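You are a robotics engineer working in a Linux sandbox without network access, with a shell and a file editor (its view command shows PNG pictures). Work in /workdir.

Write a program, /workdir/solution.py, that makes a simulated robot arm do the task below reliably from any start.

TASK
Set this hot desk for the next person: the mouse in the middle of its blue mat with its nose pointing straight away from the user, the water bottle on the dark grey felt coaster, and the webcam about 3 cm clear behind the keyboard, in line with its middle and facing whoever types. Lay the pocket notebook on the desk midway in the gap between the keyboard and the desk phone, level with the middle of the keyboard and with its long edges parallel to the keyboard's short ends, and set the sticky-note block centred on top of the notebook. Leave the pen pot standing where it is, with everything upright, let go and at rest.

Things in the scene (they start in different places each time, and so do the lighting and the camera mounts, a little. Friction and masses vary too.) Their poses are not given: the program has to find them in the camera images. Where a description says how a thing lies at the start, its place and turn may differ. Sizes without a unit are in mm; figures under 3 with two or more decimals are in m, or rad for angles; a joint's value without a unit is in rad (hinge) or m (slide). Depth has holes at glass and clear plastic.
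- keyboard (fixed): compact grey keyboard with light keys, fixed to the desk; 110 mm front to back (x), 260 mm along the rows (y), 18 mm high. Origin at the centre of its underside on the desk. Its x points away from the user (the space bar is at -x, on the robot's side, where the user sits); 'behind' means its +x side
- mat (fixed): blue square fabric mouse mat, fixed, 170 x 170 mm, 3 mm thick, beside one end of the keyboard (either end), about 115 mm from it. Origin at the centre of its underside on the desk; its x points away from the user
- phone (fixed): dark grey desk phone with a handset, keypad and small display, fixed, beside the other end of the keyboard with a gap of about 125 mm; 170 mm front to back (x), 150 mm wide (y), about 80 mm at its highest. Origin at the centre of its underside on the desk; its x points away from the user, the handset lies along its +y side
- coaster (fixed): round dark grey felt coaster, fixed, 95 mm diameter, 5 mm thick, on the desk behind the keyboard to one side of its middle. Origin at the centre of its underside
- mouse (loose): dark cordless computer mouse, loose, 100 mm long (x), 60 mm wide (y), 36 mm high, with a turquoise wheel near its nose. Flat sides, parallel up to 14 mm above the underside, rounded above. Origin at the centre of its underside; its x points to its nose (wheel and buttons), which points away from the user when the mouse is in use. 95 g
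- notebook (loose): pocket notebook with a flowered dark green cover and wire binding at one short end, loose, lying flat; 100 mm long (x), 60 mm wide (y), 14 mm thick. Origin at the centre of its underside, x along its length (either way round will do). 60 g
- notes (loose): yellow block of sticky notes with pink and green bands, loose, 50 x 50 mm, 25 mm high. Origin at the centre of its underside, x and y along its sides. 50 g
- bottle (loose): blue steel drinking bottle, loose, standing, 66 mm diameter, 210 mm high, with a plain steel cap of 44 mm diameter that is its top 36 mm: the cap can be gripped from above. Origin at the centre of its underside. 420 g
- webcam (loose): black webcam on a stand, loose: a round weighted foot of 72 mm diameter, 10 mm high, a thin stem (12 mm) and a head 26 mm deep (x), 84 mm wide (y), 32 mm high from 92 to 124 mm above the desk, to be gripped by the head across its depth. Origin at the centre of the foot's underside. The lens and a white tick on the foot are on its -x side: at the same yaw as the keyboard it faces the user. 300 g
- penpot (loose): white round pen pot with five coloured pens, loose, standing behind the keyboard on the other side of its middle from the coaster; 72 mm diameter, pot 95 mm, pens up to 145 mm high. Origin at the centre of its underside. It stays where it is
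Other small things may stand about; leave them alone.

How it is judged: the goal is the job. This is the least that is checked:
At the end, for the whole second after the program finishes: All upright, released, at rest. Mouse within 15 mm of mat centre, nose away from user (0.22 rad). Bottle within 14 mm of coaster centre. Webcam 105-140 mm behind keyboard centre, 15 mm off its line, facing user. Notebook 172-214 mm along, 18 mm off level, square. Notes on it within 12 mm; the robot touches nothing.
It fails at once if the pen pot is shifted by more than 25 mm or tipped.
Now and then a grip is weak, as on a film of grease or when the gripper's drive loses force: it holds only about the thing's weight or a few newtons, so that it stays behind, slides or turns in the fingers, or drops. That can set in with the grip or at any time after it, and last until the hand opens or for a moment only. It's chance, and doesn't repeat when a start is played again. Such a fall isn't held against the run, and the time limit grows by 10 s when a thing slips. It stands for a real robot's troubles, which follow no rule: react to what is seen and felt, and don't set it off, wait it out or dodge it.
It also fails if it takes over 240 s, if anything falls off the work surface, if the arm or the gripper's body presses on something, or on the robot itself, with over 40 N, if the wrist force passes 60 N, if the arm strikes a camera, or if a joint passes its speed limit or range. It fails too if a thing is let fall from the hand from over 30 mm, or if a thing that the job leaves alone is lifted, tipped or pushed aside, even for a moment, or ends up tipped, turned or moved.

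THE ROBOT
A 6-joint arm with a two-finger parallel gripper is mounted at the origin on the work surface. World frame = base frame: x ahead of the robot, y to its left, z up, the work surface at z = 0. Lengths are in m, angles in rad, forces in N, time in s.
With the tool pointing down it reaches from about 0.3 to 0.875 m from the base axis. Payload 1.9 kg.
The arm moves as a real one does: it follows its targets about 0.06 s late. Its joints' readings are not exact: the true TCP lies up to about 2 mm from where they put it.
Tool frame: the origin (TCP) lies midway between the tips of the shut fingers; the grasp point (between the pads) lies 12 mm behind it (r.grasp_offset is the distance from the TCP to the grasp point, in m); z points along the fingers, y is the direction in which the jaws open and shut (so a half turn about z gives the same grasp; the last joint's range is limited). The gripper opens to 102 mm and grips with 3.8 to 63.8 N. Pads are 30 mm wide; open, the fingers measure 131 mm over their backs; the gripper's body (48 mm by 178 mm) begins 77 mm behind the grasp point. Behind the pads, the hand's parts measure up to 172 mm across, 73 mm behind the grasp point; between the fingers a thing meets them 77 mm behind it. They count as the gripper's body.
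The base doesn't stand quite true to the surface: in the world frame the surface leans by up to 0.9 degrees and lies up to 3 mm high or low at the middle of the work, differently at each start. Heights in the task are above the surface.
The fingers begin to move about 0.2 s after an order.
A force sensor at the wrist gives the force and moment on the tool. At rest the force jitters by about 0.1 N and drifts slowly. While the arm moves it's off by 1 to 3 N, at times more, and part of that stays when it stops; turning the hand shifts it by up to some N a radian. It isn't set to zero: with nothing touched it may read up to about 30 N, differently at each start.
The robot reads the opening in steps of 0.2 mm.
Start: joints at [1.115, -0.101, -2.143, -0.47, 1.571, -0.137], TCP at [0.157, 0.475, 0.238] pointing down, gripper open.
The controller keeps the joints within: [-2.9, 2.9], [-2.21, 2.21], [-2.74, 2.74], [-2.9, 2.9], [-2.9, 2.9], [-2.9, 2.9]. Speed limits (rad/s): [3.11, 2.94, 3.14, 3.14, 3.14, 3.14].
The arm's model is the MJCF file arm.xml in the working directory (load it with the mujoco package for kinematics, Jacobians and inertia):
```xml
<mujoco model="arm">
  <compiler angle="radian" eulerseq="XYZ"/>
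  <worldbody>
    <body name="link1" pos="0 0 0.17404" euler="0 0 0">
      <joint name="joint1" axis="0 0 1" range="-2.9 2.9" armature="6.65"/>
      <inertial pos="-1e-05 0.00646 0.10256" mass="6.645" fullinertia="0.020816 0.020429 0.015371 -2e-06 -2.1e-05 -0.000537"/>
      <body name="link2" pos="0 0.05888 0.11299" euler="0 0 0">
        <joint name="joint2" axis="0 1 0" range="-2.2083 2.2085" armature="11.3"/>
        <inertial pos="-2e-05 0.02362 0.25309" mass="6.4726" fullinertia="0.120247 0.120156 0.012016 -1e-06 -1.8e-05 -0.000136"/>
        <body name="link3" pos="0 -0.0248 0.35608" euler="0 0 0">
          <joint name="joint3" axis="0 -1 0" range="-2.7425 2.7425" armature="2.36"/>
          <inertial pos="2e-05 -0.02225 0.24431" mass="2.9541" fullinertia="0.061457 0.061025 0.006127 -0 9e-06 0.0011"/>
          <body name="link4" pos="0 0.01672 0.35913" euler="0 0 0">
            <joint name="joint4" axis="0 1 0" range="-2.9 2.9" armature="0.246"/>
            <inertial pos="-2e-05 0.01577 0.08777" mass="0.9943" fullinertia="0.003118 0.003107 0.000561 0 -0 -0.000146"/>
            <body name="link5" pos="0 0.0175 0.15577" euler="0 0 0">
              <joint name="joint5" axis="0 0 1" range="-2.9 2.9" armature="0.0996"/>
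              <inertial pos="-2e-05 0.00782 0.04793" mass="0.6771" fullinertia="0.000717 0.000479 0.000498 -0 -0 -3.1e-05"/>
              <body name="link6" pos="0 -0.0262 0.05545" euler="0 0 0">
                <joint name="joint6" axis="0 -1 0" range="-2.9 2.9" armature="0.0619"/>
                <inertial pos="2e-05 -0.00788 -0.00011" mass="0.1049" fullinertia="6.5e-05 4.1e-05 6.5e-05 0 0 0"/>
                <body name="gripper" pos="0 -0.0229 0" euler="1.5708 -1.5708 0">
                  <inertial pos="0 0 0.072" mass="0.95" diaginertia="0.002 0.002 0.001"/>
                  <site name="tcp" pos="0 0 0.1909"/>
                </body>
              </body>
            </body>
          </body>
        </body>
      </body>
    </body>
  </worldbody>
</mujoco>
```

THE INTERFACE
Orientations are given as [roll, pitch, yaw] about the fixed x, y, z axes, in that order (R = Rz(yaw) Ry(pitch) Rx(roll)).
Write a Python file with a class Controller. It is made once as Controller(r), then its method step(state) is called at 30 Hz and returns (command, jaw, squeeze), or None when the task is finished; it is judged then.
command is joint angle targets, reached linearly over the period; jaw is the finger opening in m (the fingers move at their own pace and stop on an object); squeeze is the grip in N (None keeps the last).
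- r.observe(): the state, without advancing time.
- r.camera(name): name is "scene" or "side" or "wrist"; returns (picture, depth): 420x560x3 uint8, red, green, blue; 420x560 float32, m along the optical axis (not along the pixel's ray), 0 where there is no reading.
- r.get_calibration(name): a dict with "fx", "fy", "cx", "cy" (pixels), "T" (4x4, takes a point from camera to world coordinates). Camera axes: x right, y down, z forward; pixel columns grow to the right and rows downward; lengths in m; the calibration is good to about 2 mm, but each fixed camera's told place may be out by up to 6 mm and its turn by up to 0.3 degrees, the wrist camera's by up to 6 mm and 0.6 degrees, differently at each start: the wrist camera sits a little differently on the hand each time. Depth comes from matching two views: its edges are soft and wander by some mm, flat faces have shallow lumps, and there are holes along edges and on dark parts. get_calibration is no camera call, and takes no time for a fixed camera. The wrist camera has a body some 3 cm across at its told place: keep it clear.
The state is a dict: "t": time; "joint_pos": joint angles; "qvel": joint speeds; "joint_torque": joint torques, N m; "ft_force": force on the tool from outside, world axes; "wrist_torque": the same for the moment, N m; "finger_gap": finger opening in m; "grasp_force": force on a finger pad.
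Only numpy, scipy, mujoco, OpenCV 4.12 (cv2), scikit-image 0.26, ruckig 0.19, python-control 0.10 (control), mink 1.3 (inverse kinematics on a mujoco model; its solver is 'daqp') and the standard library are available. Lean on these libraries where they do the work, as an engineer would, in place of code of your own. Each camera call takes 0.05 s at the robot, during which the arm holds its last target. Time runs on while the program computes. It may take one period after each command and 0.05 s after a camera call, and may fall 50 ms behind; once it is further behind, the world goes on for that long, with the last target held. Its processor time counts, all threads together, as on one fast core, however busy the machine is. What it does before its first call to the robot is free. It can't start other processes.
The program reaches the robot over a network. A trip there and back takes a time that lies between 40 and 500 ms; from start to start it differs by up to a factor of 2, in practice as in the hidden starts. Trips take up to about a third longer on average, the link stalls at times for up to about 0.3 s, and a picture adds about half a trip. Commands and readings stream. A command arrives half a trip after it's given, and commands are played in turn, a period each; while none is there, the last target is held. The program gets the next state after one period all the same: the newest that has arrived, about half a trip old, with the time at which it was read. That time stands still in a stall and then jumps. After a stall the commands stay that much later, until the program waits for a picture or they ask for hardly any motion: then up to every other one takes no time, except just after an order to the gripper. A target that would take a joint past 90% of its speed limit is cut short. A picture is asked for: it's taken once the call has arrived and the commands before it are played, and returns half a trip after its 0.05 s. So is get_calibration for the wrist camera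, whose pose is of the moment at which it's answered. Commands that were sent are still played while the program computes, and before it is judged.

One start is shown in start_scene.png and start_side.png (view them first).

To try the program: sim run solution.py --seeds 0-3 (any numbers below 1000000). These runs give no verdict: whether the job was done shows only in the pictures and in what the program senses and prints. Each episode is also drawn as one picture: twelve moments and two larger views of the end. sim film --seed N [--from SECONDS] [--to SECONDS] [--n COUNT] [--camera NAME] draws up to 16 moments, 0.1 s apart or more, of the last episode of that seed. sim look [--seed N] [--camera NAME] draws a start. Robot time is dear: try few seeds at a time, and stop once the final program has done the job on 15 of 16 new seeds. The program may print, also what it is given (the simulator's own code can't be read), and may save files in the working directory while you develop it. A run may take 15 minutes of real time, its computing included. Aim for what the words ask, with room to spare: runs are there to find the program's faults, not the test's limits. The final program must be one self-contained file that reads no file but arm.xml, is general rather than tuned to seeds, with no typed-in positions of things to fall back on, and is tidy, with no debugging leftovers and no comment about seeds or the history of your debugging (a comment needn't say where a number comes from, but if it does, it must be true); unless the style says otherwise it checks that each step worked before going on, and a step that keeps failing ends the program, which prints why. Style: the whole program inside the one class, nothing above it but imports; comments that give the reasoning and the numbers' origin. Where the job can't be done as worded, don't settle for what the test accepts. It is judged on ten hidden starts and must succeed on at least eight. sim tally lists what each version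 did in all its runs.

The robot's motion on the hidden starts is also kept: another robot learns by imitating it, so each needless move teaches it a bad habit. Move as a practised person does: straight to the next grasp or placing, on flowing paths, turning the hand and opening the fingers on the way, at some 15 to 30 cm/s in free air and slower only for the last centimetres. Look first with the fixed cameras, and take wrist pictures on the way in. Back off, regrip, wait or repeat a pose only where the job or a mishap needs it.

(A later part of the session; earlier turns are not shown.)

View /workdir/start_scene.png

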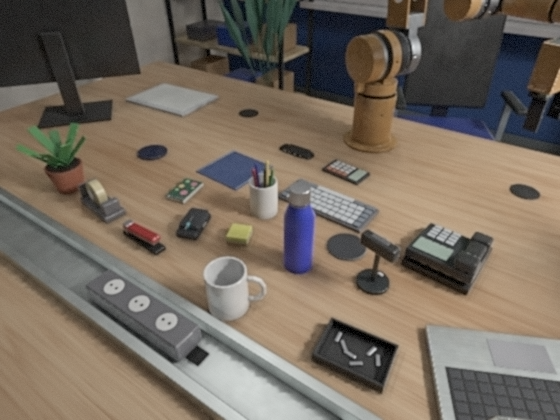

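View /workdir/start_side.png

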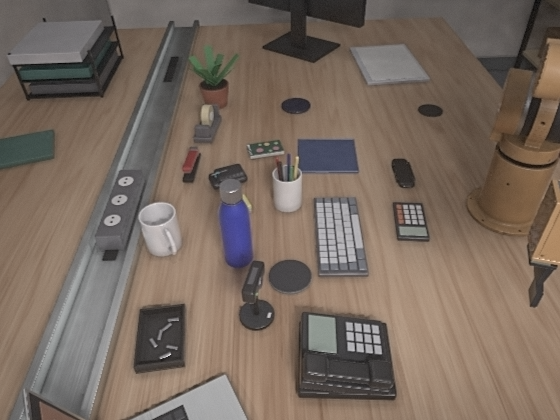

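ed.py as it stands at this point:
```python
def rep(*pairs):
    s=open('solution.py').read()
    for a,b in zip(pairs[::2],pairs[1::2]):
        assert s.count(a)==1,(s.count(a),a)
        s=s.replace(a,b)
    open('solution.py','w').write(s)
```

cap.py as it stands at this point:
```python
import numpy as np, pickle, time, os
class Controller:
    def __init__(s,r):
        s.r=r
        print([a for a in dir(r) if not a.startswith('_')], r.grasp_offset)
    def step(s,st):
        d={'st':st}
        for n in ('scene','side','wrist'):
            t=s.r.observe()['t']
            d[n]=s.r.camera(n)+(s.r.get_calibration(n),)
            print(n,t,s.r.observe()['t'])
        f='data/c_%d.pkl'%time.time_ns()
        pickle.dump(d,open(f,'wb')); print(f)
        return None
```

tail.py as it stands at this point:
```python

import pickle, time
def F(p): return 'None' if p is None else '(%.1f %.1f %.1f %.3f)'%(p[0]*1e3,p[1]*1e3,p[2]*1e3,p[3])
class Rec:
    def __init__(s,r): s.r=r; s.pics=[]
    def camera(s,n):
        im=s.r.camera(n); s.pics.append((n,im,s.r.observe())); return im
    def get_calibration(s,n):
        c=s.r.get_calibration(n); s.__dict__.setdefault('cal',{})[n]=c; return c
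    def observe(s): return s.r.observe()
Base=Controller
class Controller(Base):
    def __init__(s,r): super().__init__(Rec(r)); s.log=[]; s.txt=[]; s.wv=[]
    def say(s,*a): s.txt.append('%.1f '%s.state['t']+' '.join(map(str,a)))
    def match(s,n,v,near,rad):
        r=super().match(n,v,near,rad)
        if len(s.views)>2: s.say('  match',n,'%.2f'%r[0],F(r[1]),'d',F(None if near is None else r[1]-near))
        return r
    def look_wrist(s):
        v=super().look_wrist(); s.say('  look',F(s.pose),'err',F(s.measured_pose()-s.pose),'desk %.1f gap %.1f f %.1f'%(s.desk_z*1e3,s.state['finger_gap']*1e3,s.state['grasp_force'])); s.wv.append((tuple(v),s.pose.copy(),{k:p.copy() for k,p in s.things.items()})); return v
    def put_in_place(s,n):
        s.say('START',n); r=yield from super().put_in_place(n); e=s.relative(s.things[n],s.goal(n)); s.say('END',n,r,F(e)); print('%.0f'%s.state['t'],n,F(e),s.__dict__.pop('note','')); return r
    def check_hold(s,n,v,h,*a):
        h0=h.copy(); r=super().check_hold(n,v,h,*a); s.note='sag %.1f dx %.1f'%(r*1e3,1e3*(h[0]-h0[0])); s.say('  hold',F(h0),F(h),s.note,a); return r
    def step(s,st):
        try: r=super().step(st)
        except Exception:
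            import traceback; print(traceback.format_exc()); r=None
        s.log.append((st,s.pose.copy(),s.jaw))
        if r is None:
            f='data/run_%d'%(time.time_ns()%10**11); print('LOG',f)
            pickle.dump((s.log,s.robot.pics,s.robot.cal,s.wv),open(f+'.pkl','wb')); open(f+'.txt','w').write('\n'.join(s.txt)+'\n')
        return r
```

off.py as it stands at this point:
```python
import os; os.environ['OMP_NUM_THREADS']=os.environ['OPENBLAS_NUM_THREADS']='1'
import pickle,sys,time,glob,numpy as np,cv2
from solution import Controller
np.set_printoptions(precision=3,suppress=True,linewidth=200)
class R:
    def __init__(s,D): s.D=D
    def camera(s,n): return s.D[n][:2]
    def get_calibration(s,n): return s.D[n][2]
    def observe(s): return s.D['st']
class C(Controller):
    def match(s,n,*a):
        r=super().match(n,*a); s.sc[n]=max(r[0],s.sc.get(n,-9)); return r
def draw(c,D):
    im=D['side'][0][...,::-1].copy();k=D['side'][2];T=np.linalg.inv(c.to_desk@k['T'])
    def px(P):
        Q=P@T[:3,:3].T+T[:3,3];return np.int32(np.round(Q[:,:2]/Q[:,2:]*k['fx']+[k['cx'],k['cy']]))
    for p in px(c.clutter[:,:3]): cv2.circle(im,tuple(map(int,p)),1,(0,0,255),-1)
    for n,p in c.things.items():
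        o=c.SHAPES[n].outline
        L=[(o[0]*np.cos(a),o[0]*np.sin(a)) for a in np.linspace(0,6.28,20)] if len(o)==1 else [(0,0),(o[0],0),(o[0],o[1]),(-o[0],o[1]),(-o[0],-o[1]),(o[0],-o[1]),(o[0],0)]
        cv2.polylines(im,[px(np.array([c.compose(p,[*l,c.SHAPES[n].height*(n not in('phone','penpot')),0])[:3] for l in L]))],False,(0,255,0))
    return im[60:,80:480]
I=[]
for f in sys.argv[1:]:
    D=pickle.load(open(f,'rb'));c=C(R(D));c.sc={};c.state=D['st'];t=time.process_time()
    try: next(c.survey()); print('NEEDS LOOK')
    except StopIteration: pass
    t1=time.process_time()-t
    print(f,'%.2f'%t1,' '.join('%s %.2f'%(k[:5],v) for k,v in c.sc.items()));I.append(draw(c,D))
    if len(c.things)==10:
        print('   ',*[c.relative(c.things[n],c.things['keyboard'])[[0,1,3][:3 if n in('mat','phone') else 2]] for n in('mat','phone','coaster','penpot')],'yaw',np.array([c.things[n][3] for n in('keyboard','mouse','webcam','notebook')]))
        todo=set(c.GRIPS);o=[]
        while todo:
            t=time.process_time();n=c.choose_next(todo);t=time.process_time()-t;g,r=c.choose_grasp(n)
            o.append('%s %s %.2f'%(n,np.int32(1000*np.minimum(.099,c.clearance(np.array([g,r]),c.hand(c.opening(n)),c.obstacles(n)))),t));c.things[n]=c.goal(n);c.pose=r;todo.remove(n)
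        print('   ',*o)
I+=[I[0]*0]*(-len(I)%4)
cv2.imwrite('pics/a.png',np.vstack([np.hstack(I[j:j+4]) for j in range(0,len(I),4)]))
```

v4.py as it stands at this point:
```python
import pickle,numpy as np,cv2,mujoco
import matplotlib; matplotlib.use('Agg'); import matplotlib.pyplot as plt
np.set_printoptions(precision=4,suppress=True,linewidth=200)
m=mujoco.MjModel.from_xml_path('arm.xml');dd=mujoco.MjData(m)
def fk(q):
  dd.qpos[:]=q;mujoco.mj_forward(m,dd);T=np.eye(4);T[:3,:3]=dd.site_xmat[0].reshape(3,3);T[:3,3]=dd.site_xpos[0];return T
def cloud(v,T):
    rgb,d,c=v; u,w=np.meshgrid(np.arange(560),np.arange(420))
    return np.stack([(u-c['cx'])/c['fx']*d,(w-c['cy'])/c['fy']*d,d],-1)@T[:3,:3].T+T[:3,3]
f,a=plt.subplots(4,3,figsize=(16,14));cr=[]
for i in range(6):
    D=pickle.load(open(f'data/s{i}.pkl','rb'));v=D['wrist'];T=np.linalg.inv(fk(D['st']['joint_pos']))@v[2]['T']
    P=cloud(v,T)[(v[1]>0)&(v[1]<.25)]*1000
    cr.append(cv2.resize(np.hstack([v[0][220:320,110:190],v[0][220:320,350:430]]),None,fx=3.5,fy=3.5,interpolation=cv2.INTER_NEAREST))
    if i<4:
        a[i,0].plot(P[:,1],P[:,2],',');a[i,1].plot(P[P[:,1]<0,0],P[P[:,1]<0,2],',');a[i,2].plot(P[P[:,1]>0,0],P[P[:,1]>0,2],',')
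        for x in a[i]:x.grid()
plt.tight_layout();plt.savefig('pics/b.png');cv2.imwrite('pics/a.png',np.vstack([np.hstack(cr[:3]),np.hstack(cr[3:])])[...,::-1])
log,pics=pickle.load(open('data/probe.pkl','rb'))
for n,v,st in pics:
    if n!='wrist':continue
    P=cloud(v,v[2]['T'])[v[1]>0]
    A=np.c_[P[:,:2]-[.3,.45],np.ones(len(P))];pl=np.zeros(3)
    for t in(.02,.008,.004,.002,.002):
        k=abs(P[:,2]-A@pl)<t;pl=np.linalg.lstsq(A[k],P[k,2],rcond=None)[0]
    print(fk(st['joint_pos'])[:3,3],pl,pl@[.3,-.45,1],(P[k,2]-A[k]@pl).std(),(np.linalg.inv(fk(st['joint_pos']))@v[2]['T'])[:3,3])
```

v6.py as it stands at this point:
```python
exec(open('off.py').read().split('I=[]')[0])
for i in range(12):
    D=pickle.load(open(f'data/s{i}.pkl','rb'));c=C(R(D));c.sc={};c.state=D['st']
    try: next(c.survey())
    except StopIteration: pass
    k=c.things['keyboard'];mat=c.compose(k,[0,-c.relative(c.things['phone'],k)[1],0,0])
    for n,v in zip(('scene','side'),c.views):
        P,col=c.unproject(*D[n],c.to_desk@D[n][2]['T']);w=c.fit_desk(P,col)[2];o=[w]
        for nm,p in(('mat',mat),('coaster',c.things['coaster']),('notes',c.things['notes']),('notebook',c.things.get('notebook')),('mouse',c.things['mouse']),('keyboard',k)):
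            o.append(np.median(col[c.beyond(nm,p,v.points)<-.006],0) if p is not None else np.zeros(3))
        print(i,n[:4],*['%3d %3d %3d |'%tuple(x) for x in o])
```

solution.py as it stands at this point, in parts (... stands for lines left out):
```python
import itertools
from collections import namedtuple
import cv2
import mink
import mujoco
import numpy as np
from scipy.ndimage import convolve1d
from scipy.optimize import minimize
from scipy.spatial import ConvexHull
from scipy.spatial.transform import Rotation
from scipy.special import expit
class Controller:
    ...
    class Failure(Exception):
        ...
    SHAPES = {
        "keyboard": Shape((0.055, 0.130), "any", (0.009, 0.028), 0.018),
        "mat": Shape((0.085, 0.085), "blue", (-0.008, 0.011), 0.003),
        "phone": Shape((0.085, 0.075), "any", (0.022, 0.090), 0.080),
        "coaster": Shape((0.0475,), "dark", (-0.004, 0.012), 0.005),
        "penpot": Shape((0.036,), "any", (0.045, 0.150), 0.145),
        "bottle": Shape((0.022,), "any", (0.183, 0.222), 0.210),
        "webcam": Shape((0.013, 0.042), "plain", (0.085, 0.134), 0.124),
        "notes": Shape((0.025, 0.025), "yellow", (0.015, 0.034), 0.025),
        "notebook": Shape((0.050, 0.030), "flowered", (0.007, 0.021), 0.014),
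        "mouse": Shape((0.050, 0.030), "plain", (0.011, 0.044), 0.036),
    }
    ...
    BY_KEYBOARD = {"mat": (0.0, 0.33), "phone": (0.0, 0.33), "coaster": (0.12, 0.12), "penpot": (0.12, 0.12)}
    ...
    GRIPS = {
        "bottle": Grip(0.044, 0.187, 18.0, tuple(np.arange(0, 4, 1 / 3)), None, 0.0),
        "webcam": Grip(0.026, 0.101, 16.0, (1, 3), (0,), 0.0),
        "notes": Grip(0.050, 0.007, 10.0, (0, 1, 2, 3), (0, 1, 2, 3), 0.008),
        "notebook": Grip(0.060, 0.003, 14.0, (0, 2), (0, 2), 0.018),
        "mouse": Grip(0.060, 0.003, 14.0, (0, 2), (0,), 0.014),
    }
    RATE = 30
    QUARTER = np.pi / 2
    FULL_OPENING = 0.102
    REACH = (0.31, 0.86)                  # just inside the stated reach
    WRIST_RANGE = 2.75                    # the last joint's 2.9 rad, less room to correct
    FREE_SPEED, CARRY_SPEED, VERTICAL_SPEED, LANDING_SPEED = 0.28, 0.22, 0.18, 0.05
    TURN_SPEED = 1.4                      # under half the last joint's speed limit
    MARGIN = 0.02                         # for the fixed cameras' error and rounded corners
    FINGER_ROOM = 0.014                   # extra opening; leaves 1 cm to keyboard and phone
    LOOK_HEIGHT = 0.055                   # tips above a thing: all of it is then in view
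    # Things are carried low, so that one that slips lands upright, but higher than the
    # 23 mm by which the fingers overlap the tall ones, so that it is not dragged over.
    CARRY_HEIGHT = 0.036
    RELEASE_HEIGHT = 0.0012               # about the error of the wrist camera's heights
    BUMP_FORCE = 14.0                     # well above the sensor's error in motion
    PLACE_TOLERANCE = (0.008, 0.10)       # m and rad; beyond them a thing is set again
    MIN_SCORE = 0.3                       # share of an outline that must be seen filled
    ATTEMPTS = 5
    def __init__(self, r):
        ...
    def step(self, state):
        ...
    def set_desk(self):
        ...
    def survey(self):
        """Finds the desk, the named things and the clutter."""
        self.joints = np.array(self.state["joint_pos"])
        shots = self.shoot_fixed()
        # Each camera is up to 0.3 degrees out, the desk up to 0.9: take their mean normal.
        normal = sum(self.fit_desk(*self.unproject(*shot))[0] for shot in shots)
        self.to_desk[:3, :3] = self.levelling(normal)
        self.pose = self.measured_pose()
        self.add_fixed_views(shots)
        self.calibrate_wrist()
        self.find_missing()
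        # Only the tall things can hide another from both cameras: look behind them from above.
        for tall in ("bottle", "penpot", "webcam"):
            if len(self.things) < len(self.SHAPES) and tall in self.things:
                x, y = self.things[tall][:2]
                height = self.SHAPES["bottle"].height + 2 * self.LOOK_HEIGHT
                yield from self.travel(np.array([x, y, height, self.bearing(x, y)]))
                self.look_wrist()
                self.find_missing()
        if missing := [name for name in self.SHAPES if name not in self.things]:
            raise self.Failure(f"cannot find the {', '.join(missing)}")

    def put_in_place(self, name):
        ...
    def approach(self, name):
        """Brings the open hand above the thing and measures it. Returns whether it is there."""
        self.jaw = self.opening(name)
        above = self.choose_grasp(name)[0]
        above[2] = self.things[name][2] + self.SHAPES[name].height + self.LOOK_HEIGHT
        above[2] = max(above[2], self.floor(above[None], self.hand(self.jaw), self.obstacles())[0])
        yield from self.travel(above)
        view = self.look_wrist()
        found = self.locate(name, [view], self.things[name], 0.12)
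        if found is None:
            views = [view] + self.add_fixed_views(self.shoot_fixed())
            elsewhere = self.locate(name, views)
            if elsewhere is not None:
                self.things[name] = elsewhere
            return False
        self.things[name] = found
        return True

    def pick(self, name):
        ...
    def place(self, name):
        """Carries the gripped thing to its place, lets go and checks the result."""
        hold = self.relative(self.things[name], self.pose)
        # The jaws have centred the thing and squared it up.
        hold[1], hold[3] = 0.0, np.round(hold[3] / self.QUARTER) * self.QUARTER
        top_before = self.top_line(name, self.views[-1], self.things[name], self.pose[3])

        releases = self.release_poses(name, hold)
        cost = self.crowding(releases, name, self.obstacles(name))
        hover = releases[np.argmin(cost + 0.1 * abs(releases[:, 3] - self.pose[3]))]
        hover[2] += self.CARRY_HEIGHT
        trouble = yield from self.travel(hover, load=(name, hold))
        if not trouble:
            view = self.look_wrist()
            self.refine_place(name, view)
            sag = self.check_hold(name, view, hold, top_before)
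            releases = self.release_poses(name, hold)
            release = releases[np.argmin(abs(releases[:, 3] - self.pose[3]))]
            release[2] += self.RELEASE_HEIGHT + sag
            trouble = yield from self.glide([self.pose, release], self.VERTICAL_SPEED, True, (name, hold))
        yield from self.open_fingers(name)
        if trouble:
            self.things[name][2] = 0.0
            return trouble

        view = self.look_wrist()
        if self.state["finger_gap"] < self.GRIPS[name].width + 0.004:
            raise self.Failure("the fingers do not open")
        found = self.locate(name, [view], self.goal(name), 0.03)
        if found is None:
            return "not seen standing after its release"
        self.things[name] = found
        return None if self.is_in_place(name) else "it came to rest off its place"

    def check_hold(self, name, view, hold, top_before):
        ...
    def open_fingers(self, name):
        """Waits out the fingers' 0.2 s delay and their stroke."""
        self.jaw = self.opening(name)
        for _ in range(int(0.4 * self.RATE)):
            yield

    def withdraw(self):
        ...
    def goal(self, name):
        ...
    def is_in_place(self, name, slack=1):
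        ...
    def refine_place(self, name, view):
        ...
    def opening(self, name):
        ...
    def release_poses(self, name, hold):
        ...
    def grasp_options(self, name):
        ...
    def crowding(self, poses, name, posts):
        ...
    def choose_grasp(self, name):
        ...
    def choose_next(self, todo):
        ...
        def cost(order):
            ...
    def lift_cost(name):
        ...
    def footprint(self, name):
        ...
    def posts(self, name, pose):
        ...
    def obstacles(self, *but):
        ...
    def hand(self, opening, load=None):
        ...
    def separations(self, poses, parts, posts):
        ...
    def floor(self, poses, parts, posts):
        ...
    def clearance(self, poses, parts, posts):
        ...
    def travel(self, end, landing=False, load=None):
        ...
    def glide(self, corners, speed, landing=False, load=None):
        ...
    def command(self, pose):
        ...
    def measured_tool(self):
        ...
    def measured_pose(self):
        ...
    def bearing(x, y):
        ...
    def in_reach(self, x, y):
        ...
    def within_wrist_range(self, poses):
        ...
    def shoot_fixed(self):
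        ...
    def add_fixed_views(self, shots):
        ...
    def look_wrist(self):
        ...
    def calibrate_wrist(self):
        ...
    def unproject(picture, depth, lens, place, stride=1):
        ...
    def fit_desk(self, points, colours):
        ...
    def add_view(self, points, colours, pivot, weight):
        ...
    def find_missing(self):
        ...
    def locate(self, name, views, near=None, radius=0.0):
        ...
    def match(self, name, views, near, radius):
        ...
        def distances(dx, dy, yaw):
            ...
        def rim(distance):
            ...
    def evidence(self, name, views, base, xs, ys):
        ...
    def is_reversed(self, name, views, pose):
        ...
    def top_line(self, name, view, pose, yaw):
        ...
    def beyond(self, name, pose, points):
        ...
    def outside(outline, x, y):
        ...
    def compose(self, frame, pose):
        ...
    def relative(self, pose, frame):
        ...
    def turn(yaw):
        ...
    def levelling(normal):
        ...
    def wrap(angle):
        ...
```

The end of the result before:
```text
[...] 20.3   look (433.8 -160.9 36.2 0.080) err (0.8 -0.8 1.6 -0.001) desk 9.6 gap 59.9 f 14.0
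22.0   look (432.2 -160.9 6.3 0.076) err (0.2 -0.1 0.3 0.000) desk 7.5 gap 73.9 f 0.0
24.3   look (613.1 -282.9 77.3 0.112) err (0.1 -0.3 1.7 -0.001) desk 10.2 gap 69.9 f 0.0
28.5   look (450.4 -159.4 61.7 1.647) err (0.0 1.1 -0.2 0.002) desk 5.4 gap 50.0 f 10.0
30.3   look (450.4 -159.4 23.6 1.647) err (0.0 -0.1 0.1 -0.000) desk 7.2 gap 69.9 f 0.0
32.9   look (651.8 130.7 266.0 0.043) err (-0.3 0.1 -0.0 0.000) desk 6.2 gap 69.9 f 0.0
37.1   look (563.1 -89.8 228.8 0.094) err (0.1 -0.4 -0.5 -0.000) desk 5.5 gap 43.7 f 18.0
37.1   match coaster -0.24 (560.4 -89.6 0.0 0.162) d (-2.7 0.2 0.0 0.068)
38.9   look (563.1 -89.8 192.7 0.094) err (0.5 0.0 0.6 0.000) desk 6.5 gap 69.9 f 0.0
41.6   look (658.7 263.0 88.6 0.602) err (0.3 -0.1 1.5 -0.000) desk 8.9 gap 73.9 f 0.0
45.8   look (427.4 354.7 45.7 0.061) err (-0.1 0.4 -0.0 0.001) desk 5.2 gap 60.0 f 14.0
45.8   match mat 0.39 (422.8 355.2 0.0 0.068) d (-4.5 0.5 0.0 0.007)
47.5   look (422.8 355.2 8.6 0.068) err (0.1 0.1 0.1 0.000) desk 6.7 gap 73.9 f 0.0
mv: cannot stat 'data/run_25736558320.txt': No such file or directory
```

```bash
cd /workdir; rm -f data/run_* data/r[0-9]*; python - <<'E'
from ed import rep
s=open('tail.py').read()
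s=s.replace(" s.wv.append((tuple(v),s.pose.copy(),{k:p.copy() for k,p in s.things.items()}));"," s.wv.append((s.pose.copy(),{k:p.copy() for k,p in s.things.items()}));")
open('tail.py','w').write(s)
rep('''self.bearing(x, y)]))
''','''self.bearing(x, y)]))
                yield from self.pause(self.SETTLE_TIME)
''',
'''        yield from self.travel(above)
''','''        yield from self.travel(above)
        yield from self.pause(self.SETTLE_TIME)
''',
'''        if not trouble:
            view''','''        if not trouble:
            yield from self.pause(self.SETTLE_TIME)
            view''',
'''        for _ in range(int(0.4 * self.RATE)):
            yield
''','''        yield from self.pause(0.4)

    def pause(self, seconds):
        for _ in range(round(seconds * self.RATE)):
            yield
''',
'''    MARGIN = 0.02 ''','''    SETTLE_TIME = 0.2                     # without it the arm's sway puts pictures 3 mm out
    MARGIN = 0.02 ''')
E
sed -i 's/^        print(\[a.*$//; s/^            print(n,t.*$//' cap.py; sim run cap.py --seeds 12-47 > out.txt; awk '/^seed [0-9]+:/{s=$2;sub(":","",s)} /data\/c_/{print "mv "$1" data/s"s".pkl"}' out.txt | sh
python - <<'E'
s=open('off.py').read()
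s=s.replace("c.things[n]=c.goal(n)","o.append(why(c,n,g,r));c.things[n]=c.goal(n)").replace("I=[]\n","""def why(c,n,g,r):
    o=''
    for w,p in(('G',g),('R',r)):
        for k,P in [('clutter',c.clutter)]+[(k,c.posts(k,q)) for k,q in c.things.items() if k not in(n,'mat','coaster')]:
            for j,part in enumerate(c.hand(c.opening(n))):
                x=c.clearance(p[None],[part],P)[0]
                if x<(.003 if (n,w)==('notebook','R') and k in('phone','keyboard') else .012):o+='<%s %s %d %.0f>'%(w,k,j,x*1e3)
    return o
I=[]
""").replace("        print('   ',*[c.rel","        if 0:print('   ',*[c.rel").replace("'%s %s %.2f'%","'%s %s%.0s'%")
open('off.py','w').write(s)
E
python off.py data/s{0..47}.pkl;  python off.py data/s{12..31}.pkl >/dev/null
```

View /workdir/pics/a.png

```text
data/s0.pkl 0.68 keybo 0.89 mat 0.81 phone 0.61 coast 0.77 penpo 0.61 bottl 0.78 webca 0.38 notes 0.96 noteb 0.91 mouse 0.84
    notebook [37  4]  mouse [19 55]  bottle [99 99]  notes [19  7] <R penpot 1 7> webcam [73 75] 
data/s1.pkl 0.68 keybo 0.90 mat 0.84 phone 0.71 coast 0.81 penpo 0.80 bottl 0.71 webca 0.64 notes 0.92 noteb 0.98 mouse 0.90
    webcam [99 23]  notebook [15 10]  notes [38 24]  bottle [99 99]  mouse [81 75] 
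data/s2.pkl 0.65 keybo 0.91 mat 0.88 phone 0.64 coast 0.88 penpo 0.63 bottl 0.39 webca 0.74 notes 0.81 noteb 0.97 mouse 0.71
    notebook [41  7]  mouse [33 99]  webcam [99 99]  notes [30  9] <R penpot 1 9> bottle [99 99] 
data/s3.pkl 0.68 keybo 0.94 mat 0.87 phone 0.70 coast 0.86 penpo 0.78 bottl 0.71 webca 0.75 notes 0.90 noteb 0.80 mouse 0.81
    notebook [14  9]  notes [38 24]  bottle [99 99]  webcam [72 61]  mouse [67 62] 
data/s4.pkl 0.69 keybo 0.89 mat 0.83 phone 0.66 coast 0.82 penpo 0.65 bottl 0.51 webca 0.75 notes 0.87 noteb 0.87 mouse 0.90
    notebook [18  9]  mouse [63 99]  webcam [99 97]  bottle [99 99]  notes [28 10] <R keyboard 0 12><R phone 0 11>
data/s5.pkl 0.68 keybo 0.89 mat 0.72 phone 0.89 coast 0.64 penpo 0.72 bottl 0.42 webca 0.63 notes 0.83 noteb 0.88 mouse 0.93
    notebook [26 13]  webcam [44 85]  notes [46 15]  mouse [39 99]  bottle [99 99] 
data/s6.pkl 0.65 keybo 0.86 mat 0.81 phone 0.85 coast 0.86 penpo 0.71 bottl 0.78 webca 0.52 notes 0.92 noteb 0.79 mouse 0.88
    notebook [18  4]  notes [18 24]  bottle [99 99]  mouse [55 83]  webcam [58 69] 
data/s7.pkl 0.67 keybo 0.90 mat 0.86 phone 0.64 coast 0.91 penpo 0.63 bottl 0.59 webca 0.86 notes 0.99 noteb 0.35 mouse 0.81
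    webcam [99 69]  notebook [3 5] <G penpot 1 3> notes [44 15]  bottle [99 99]  mouse [12 82] 
data/s8.pkl 0.67 keybo 0.90 mat 0.66 phone 0.90 coast 0.79 penpo 0.61 bottl 0.61 webca 0.54 notes 0.92 noteb 0.64 mouse 0.91
    mouse [33 80]  notebook [17  8]  notes [45 24]  bottle [99 99]  webcam [41 70] 
data/s9.pkl 0.66 keybo 0.89 mat 0.52 phone 0.87 coast 0.89 penpo 0.54 bottl 0.52 webca 0.40 notes 0.77 noteb 0.97 mouse 0.83
    notebook [28  7]  mouse [72 61]  bottle [99 99]  webcam [54 76]  notes [53  7] <R bottle 1 8>
data/s10.pkl 0.68 keybo 0.91 mat 0.86 phone 0.64 coast 0.81 penpo 0.48 bottl 0.77 webca 0.70 notes 0.92 noteb 0.67 mouse 0.82
    notebook [11 12] <G mouse 0 11> notes [ 6 14] <G clutter 1 6> mouse [11 99] <G clutter 0 12> webcam [99 39]  bottle [99 99] 
data/s11.pkl 0.68 keybo 0.89 mat 0.75 phone 0.80 coast 0.76 penpo 0.59 bottl 0.57 webca 0.54 notes 0.86 noteb 0.93 mouse 0.86
    notebook [37 11]  mouse [36 88]  notes [21 24]  bottle [99 99]  webcam [99 61] 
data/s12.pkl 0.63 keybo 0.89 mat 0.90 phone 0.71 coast 0.88 penpo 0.62 bottl 0.39 webca 0.80 notes 0.97 noteb 1.00 mouse 0.85
    notebook [24 11]  notes [24 13]  mouse [71 99]  webcam [99 76]  bottle [99 99] 
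data/s13.pkl 0.62 keybo 0.92 mat 0.86 phone 0.71 coast 0.93 penpo 0.59 bottl 0.56 webca 0.82 notes 0.90 noteb 0.80 mouse 0.83
    notebook [52  7]  notes [16 20]  mouse [52 86]  webcam [83 65]  bottle [99 99] 
data/s14.pkl 0.66 keybo 0.89 mat 0.65 phone 0.87 coast 0.84 penpo 0.64 bottl 0.69 webca 0.66 notes 0.97 noteb 0.80 mouse 0.77
    webcam [99 70]  mouse [35 99]  notebook [99  8]  bottle [99 99]  notes [39 17] 
data/s15.pkl 0.67 keybo 0.91 mat 0.75 phone 0.86 coast 0.92 penpo 0.69 bottl 0.43 webca 0.65 notes 0.97 noteb 1.00 mouse 0.82
    notebook [53 11]  notes [22 24]  mouse [37 92]  bottle [99 99]  webcam [99 54] 
data/s16.pkl 0.70 keybo 0.88 mat 0.85 phone 0.64 coast 0.82 penpo 0.71 bottl 0.67 webca 0.60 notes 0.91 noteb 0.76 mouse 0.91
    webcam [22 52]  notebook [29 15]  mouse [27 99]  notes [72 17]  bottle [99 99] 
data/s17.pkl 0.63 keybo 0.92 mat 0.71 phone 0.90 coast 0.93 penpo 0.81 bottl 0.76 webca 0.84 notes 0.95 noteb 0.81 mouse 0.90
    mouse [44 67]  notebook [34  1] <R clutter 0 1> webcam [31 99]  notes [32 20]  bottle [99 99] 
data/s18.pkl 0.68 keybo 0.92 mat 0.76 phone 0.86 coast 0.84 penpo 0.76 bottl 0.78 webca 0.72 notes 0.79 noteb 0.88 mouse 0.82
    webcam [44 68]  mouse [ 4 84] <G penpot 1 4> notebook [38  5]  notes [71 24]  bottle [99 99] 
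data/s19.pkl 0.66 keybo 0.91 mat 0.77 phone 0.82 coast 0.79 penpo 0.62 bottl 0.59 webca 0.58 notes 0.92 noteb 0.93 mouse 0.76
    mouse [-21  99] <G webcam 0 -5><G webcam 1 -22> bottle [99 99]  webcam [66 57]  notebook [44 14]  notes [38 16] 
data/s20.pkl 0.68 keybo 0.90 mat 0.72 phone 0.84 coast 0.88 penpo 0.70 bottl 0.48 webca 0.77 notes 0.87 noteb 0.95 mouse 0.92
    notebook [37  9]  notes [16 24]  webcam [99 75]  mouse [75 78]  bottle [99 99] 
data/s21.pkl 0.64 keybo 0.92 mat 0.75 phone 0.80 coast 0.86 penpo 0.55 bottl 0.36 webca 0.73 notes 0.90 noteb 0.99 mouse 0.82
    webcam [78 87]  notebook [63 12]  notes [18 14]  mouse [74 34]  bottle [99 99] 
NEEDS LOOK
data/s22.pkl 0.67 keybo 0.87 mat 0.00 phone 0.83 coast 0.63 penpo 0.69 bottl 0.49 webca 0.60 notes 0.82 noteb 0.89 mouse 0.79
data/s23.pkl 0.66 keybo 0.90 mat 0.83 phone 0.71 coast 0.83 penpo 0.57 bottl 0.66 webca 0.54 notes 0.84 noteb 0.93 mouse 0.83
    mouse [26 99]  notebook [-5  7] <G bottle 1 -6> bottle [99 99]  notes [34 18]  webcam [73 64] 
NEEDS LOOK
data/s24.pkl 0.70 keybo 0.90 mat 0.86 phone 0.63 coast 0.85 penpo 0.72 bottl 0.26 webca 0.77 notes 0.95 noteb 0.81 mouse 0.75
data/s25.pkl 0.68 keybo 0.91 mat 0.81 phone 0.70 coast 0.83 penpo 0.65 bottl 0.65 webca 0.55 notes 0.93 noteb 0.98 mouse 0.89
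    mouse [24 99]  notebook [99 11]  notes [38 15]  bottle [99 99]  webcam [98 59] 
data/s26.pkl 0.66 keybo 0.91 mat 0.74 phone 0.89 coast 0.76 penpo 0.66 bottl 0.55 webca 0.62 notes 0.95 noteb 0.93 mouse 0.89
    notebook [22  4] <R clutter 0 4> mouse [76 99]  bottle [99 99]  webcam [43 68]  notes [32 10] <R clutter 0 10>
data/s27.pkl 0.64 keybo 0.88 mat 0.85 phone 0.68 coast 0.88 penpo 0.66 bottl 0.86 webca 0.59 notes 0.93 noteb 0.91 mouse 0.74
    webcam [99 67]  notebook [57  7]  notes [45 19]  mouse [11 73] <G bottle 1 12> bottle [99 99] 
data/s28.pkl 0.68 keybo 0.89 mat 0.83 phone 0.74 coast 0.75 penpo 0.70 bottl 0.31 webca 0.64 notes 0.92 noteb 0.91 mouse 0.95
    mouse [32 76]  notebook [22 10]  notes [67 24]  webcam [74 99]  bottle [99 99] 
data/s29.pkl 0.65 keybo 0.93 mat 0.86 phone 0.73 coast 0.86 penpo 0.66 bottl 0.83 webca 0.75 notes 0.90 noteb 0.99 mouse 0.85
    notebook [38 13]  notes [25 15]  mouse [58 20]  bottle [99 99]  webcam [62 73] 
data/s30.pkl 0.64 keybo 0.90 mat 0.82 phone 0.89 coast 0.84 penpo 0.71 bottl 0.53 webca 0.81 notes 0.84 noteb 0.86 mouse 0.66
    notebook [-24   8] <G bottle 0 5><G bottle 1 -25><G bottle 3 6> notes [99 15]  bottle [99 99]  webcam [73 67]  mouse [ 0 99] <G clutter 0 1>
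data/s31.pkl 0.64 keybo 0.88 mat 0.82 phone 0.72 coast 0.85 penpo 0.76 bottl 0.75 webca 0.71 notes 0.95 noteb 0.94 mouse 0.84
    notebook [99 14]  mouse [38 99]  webcam [41 49]  bottle [99 99]  notes [49 16] 
data/s32.pkl 0.64 keybo 0.90 mat 0.60 phone 0.81 coast 0.88 penpo 0.73 bottl 0.69 webca 0.66 notes 0.81 noteb 0.82 mouse 0.79
    mouse [52 60]  notebook [16  8]  notes [45 24]  bottle [99 99]  webcam [68 67] 
data/s33.pkl 0.63 keybo 0.90 mat 0.80 phone 0.61 coast 0.81 penpo 0.83 bottl 0.60 webca 0.63 notes 0.97 noteb 0.87 mouse 0.87
    webcam [35 72]  notebook [63  9]  notes [32 17]  bottle [99 99]  mouse [77 99] 
data/s34.pkl 0.64 keybo 0.82 mat 0.68 phone 0.86 coast 0.79 penpo 0.69 bottl 0.57 webca 0.67 notes 0.83 noteb 0.77 mouse 0.89
    notebook [24 11]  notes [61 24]  webcam [73 99]  bottle [99 99]  mouse [72 59] 
data/s35.pkl 0.71 keybo 0.96 mat 0.72 phone 0.87 coast 0.83 penpo 0.88 bottl 0.67 webca 0.85 notes 0.96 noteb 0.78 mouse 0.88
    notebook [74 12]  webcam [26 60]  mouse [55 99]  notes [99 22]  bottle [99 99] 
data/s36.pkl 0.66 keybo 0.88 mat 0.86 phone 0.70 coast 0.89 penpo 0.80 bottl 0.54 webca 0.37 notes 0.97 noteb 0.95 mouse 0.87
    notebook [-26  11] <G penpot 0 7><G penpot 1 -26> notes [56 24]  webcam [73  3] <R bottle 1 4> mouse [39 82]  bottle [99 99] 
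data/s37.pkl 0.65 keybo 0.89 mat 0.73 phone 0.71 coast 0.83 penpo 0.75 bottl 0.83 webca 0.57 notes 0.94 noteb 0.78 mouse 0.72
    webcam [46 83]  notebook [46  9]  notes [15 10] <R keyboard 0 12><R phone 0 10> mouse [ 3 53] <G penpot 1 4> bottle [99 99] 
data/s38.pkl 0.69 keybo 0.93 mat 0.78 phone 0.82 coast 0.91 penpo 0.68 bottl 0.62 webca 0.47 notes 1.00 noteb 0.99 mouse 0.70
    notebook [52 10]  notes [38 24]  bottle [99 99]  webcam [99 67]  mouse [76 80] 
data/s39.pkl 0.62 keybo 0.91 mat 0.52 phone 0.87 coast 0.90 penpo 0.62 bottl 0.76 webca 0.68 notes 0.64 noteb 0.99 mouse 0.77
    notebook [50 10]  mouse [23 99]  notes [22 20]  bottle [99 99]  webcam [63 62] 
data/s40.pkl 0.66 keybo 0.91 mat 0.67 phone 0.86 coast 0.75 penpo 0.76 bottl 0.48 webca 0.49 notes 0.90 noteb 0.97 mouse 0.98
    mouse [18 99]  notebook [42 11]  notes [28 18]  webcam [90 63]  bottle [99 99] 
data/s41.pkl 0.65 keybo 0.87 mat 0.68 phone 0.86 coast 0.81 penpo 0.79 bottl 0.34 webca 0.72 notes 0.96 noteb 0.94 mouse 0.89
    notebook [35 10]  mouse [43 27]  bottle [99 99]  webcam [11 60] <G penpot 0 11> notes [90 12] 
data/s42.pkl 0.63 keybo 0.92 mat 0.88 phone 0.66 coast 0.97 penpo 0.58 bottl 0.82 webca 0.74 notes 0.88 noteb 0.89 mouse 0.87
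    webcam [83 64]  notebook [56  5]  notes [31 20]  bottle [99 99]  mouse [30 86] 
data/s43.pkl 0.66 keybo 0.89 mat 0.81 phone 0.58 coast 0.81 penpo 0.82 bottl 0.47 webca 0.46 notes 0.97 noteb 0.91 mouse 0.81
    bottle [99 99]  notebook [ 9 11] <G bottle 3 9> notes [58 19]  webcam [73 59]  mouse [52 77] 
data/s44.pkl 0.64 keybo 0.93 mat 0.82 phone 0.63 coast 0.90 penpo 0.74 bottl 0.69 webca 0.52 notes 0.99 noteb 0.79 mouse 0.91
    notebook [20  8]  notes [19 24]  bottle [99 99]  webcam [73 69]  mouse [34 72] 
data/s45.pkl 0.67 keybo 0.95 mat 0.81 phone 0.85 coast 0.86 penpo 0.68 bottl 0.65 webca 0.76 notes 0.93 noteb 0.82 mouse 0.77
    mouse [73 99]  notebook [19 10]  bottle [99 99]  webcam [73 63]  notes [19 12] 
data/s46.pkl 0.70 keybo 0.92 mat 0.77 phone 0.61 coast 0.84 penpo 0.74 bottl 0.82 webca 0.56 notes 0.93 noteb 0.95 mouse 0.86
    notebook [47 12]  notes [38 15]  webcam [44 75]  mouse [ 6 99] <G bottle 1 6> bottle [99 99] 
data/s47.pkl 0.63 keybo 0.91 mat 0.82 phone 0.72 coast 0.81 penpo 0.52 bottl 0.85 webca 0.64 notes 0.95 noteb 0.85 mouse 0.72
    webcam [74 76]  notebook [51 12]  mouse [76 74]  bottle [99 99]  notes [42 22]
```

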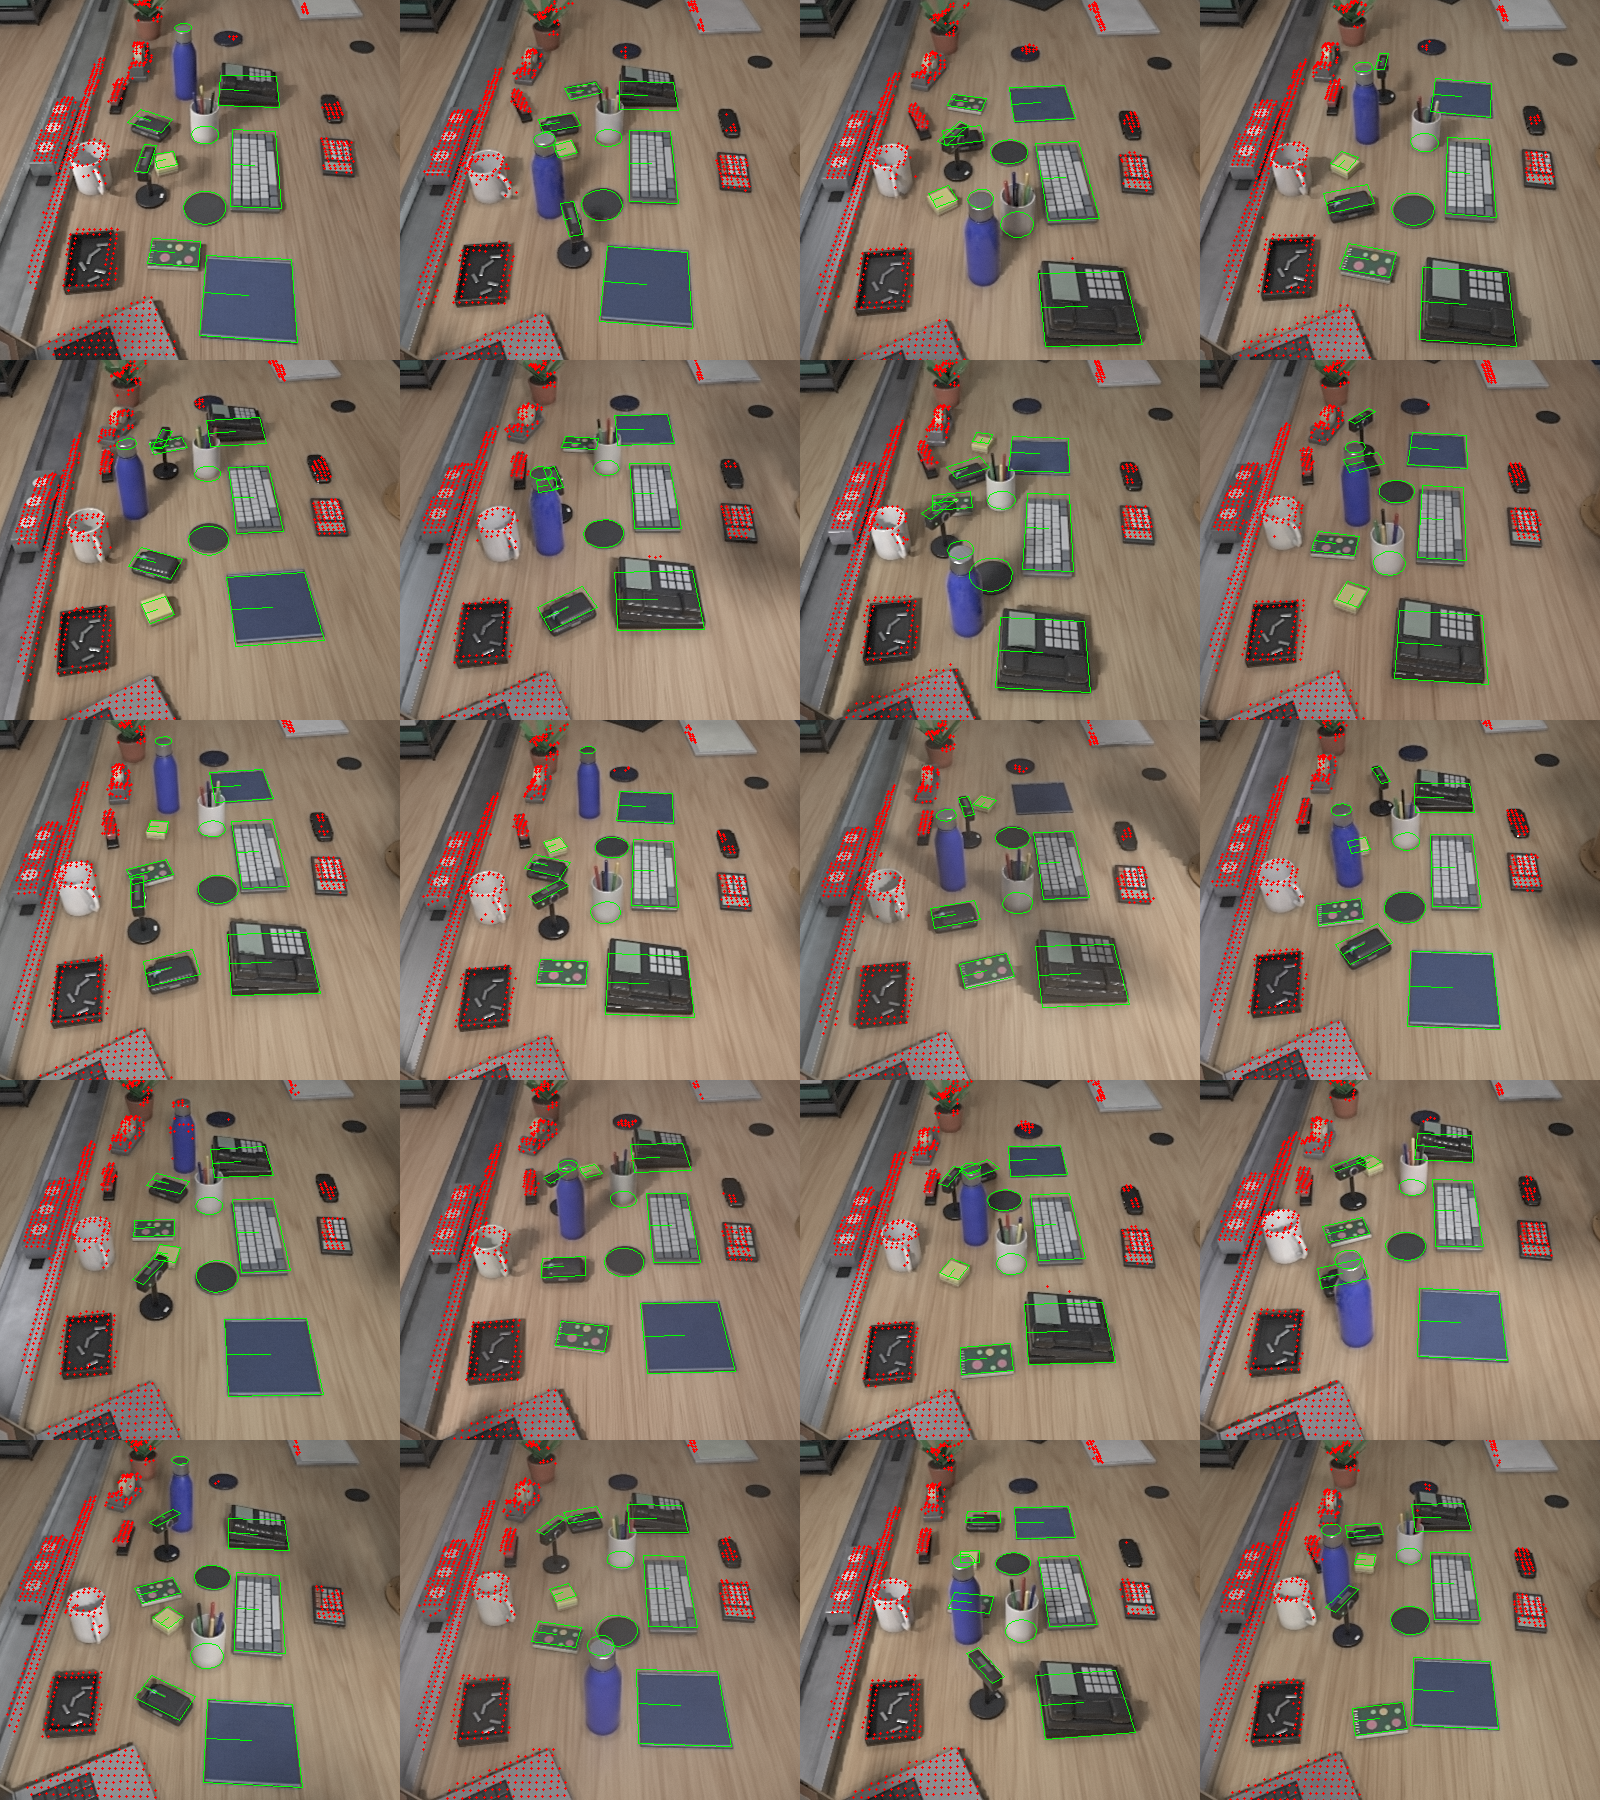

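```bash
cd /workdir; cat > v8.py <<'E'
exec(open('v4.py').read().split('f,a=')[0])
from solution import Controller as C
log,pics=pickle.load(open('data/probe.pkl','rb'))
f,a=plt.subplots(2,2,figsize=(16,11));a=a.ravel()
for n,v,st in pics:
    d=cv2.medianBlur(v[1],3);g=(d>0)&(cv2.morphologyEx(d,cv2.MORPH_GRADIENT,np.ones((3,3)))<.02*d)
    P=cloud(v,v[2]['T'])[g]
    if n=='wrist':
        k=(P[:,2]>.03)&(P[:,2]<.22)&(P[:,1]<0)&(P[:,0]<.72);a[2].plot(P[k,0],P[k,2],',');k&=P[:,2]>.085;a[3].scatter(P[k,0],P[k,1],c=P[k,2],s=1,vmin=.08,vmax=.21,cmap='jet');continue
    q=st['joint_pos'];P=P-fk(q)[:3,3];P[:,:2]=P[:,:2]@C.turn(q[0]);P=P[(abs(P[:,1])<.12)&(P[:,0]>-.35)&(P[:,0]<.15)&(P[:,2]>-.01)&(P[:,2]<.33)]
    a[0].plot(P[:,0],P[:,2],'.',ms=1);k=(P[:,2]>.19)&(P[:,2]<.26);a[1].scatter(P[k,0],P[k,1],c=P[k,2],s=3,vmin=.19,vmax=.26,cmap='jet')
for x in a:x.grid();x.set_aspect(1)
plt.tight_layout();plt.savefig('pics/b.png')
E
python v8.py; sed -i 's/for i in range(12)/for i in (22,)/' v6.py; python v6.py
```

View /workdir/pics/b.png

```text
22 scen 160 141 116 |  59  65  81 |  62  60  58 | 159 156  96 | 100 107  92 |  75  73  69 | 126 127 126 |
22 side 159 139 119 |  63  65  76 |  64  61  60 | 156 151 104 |  92 100  90 |  74  71  71 | 125 125 126 |
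```

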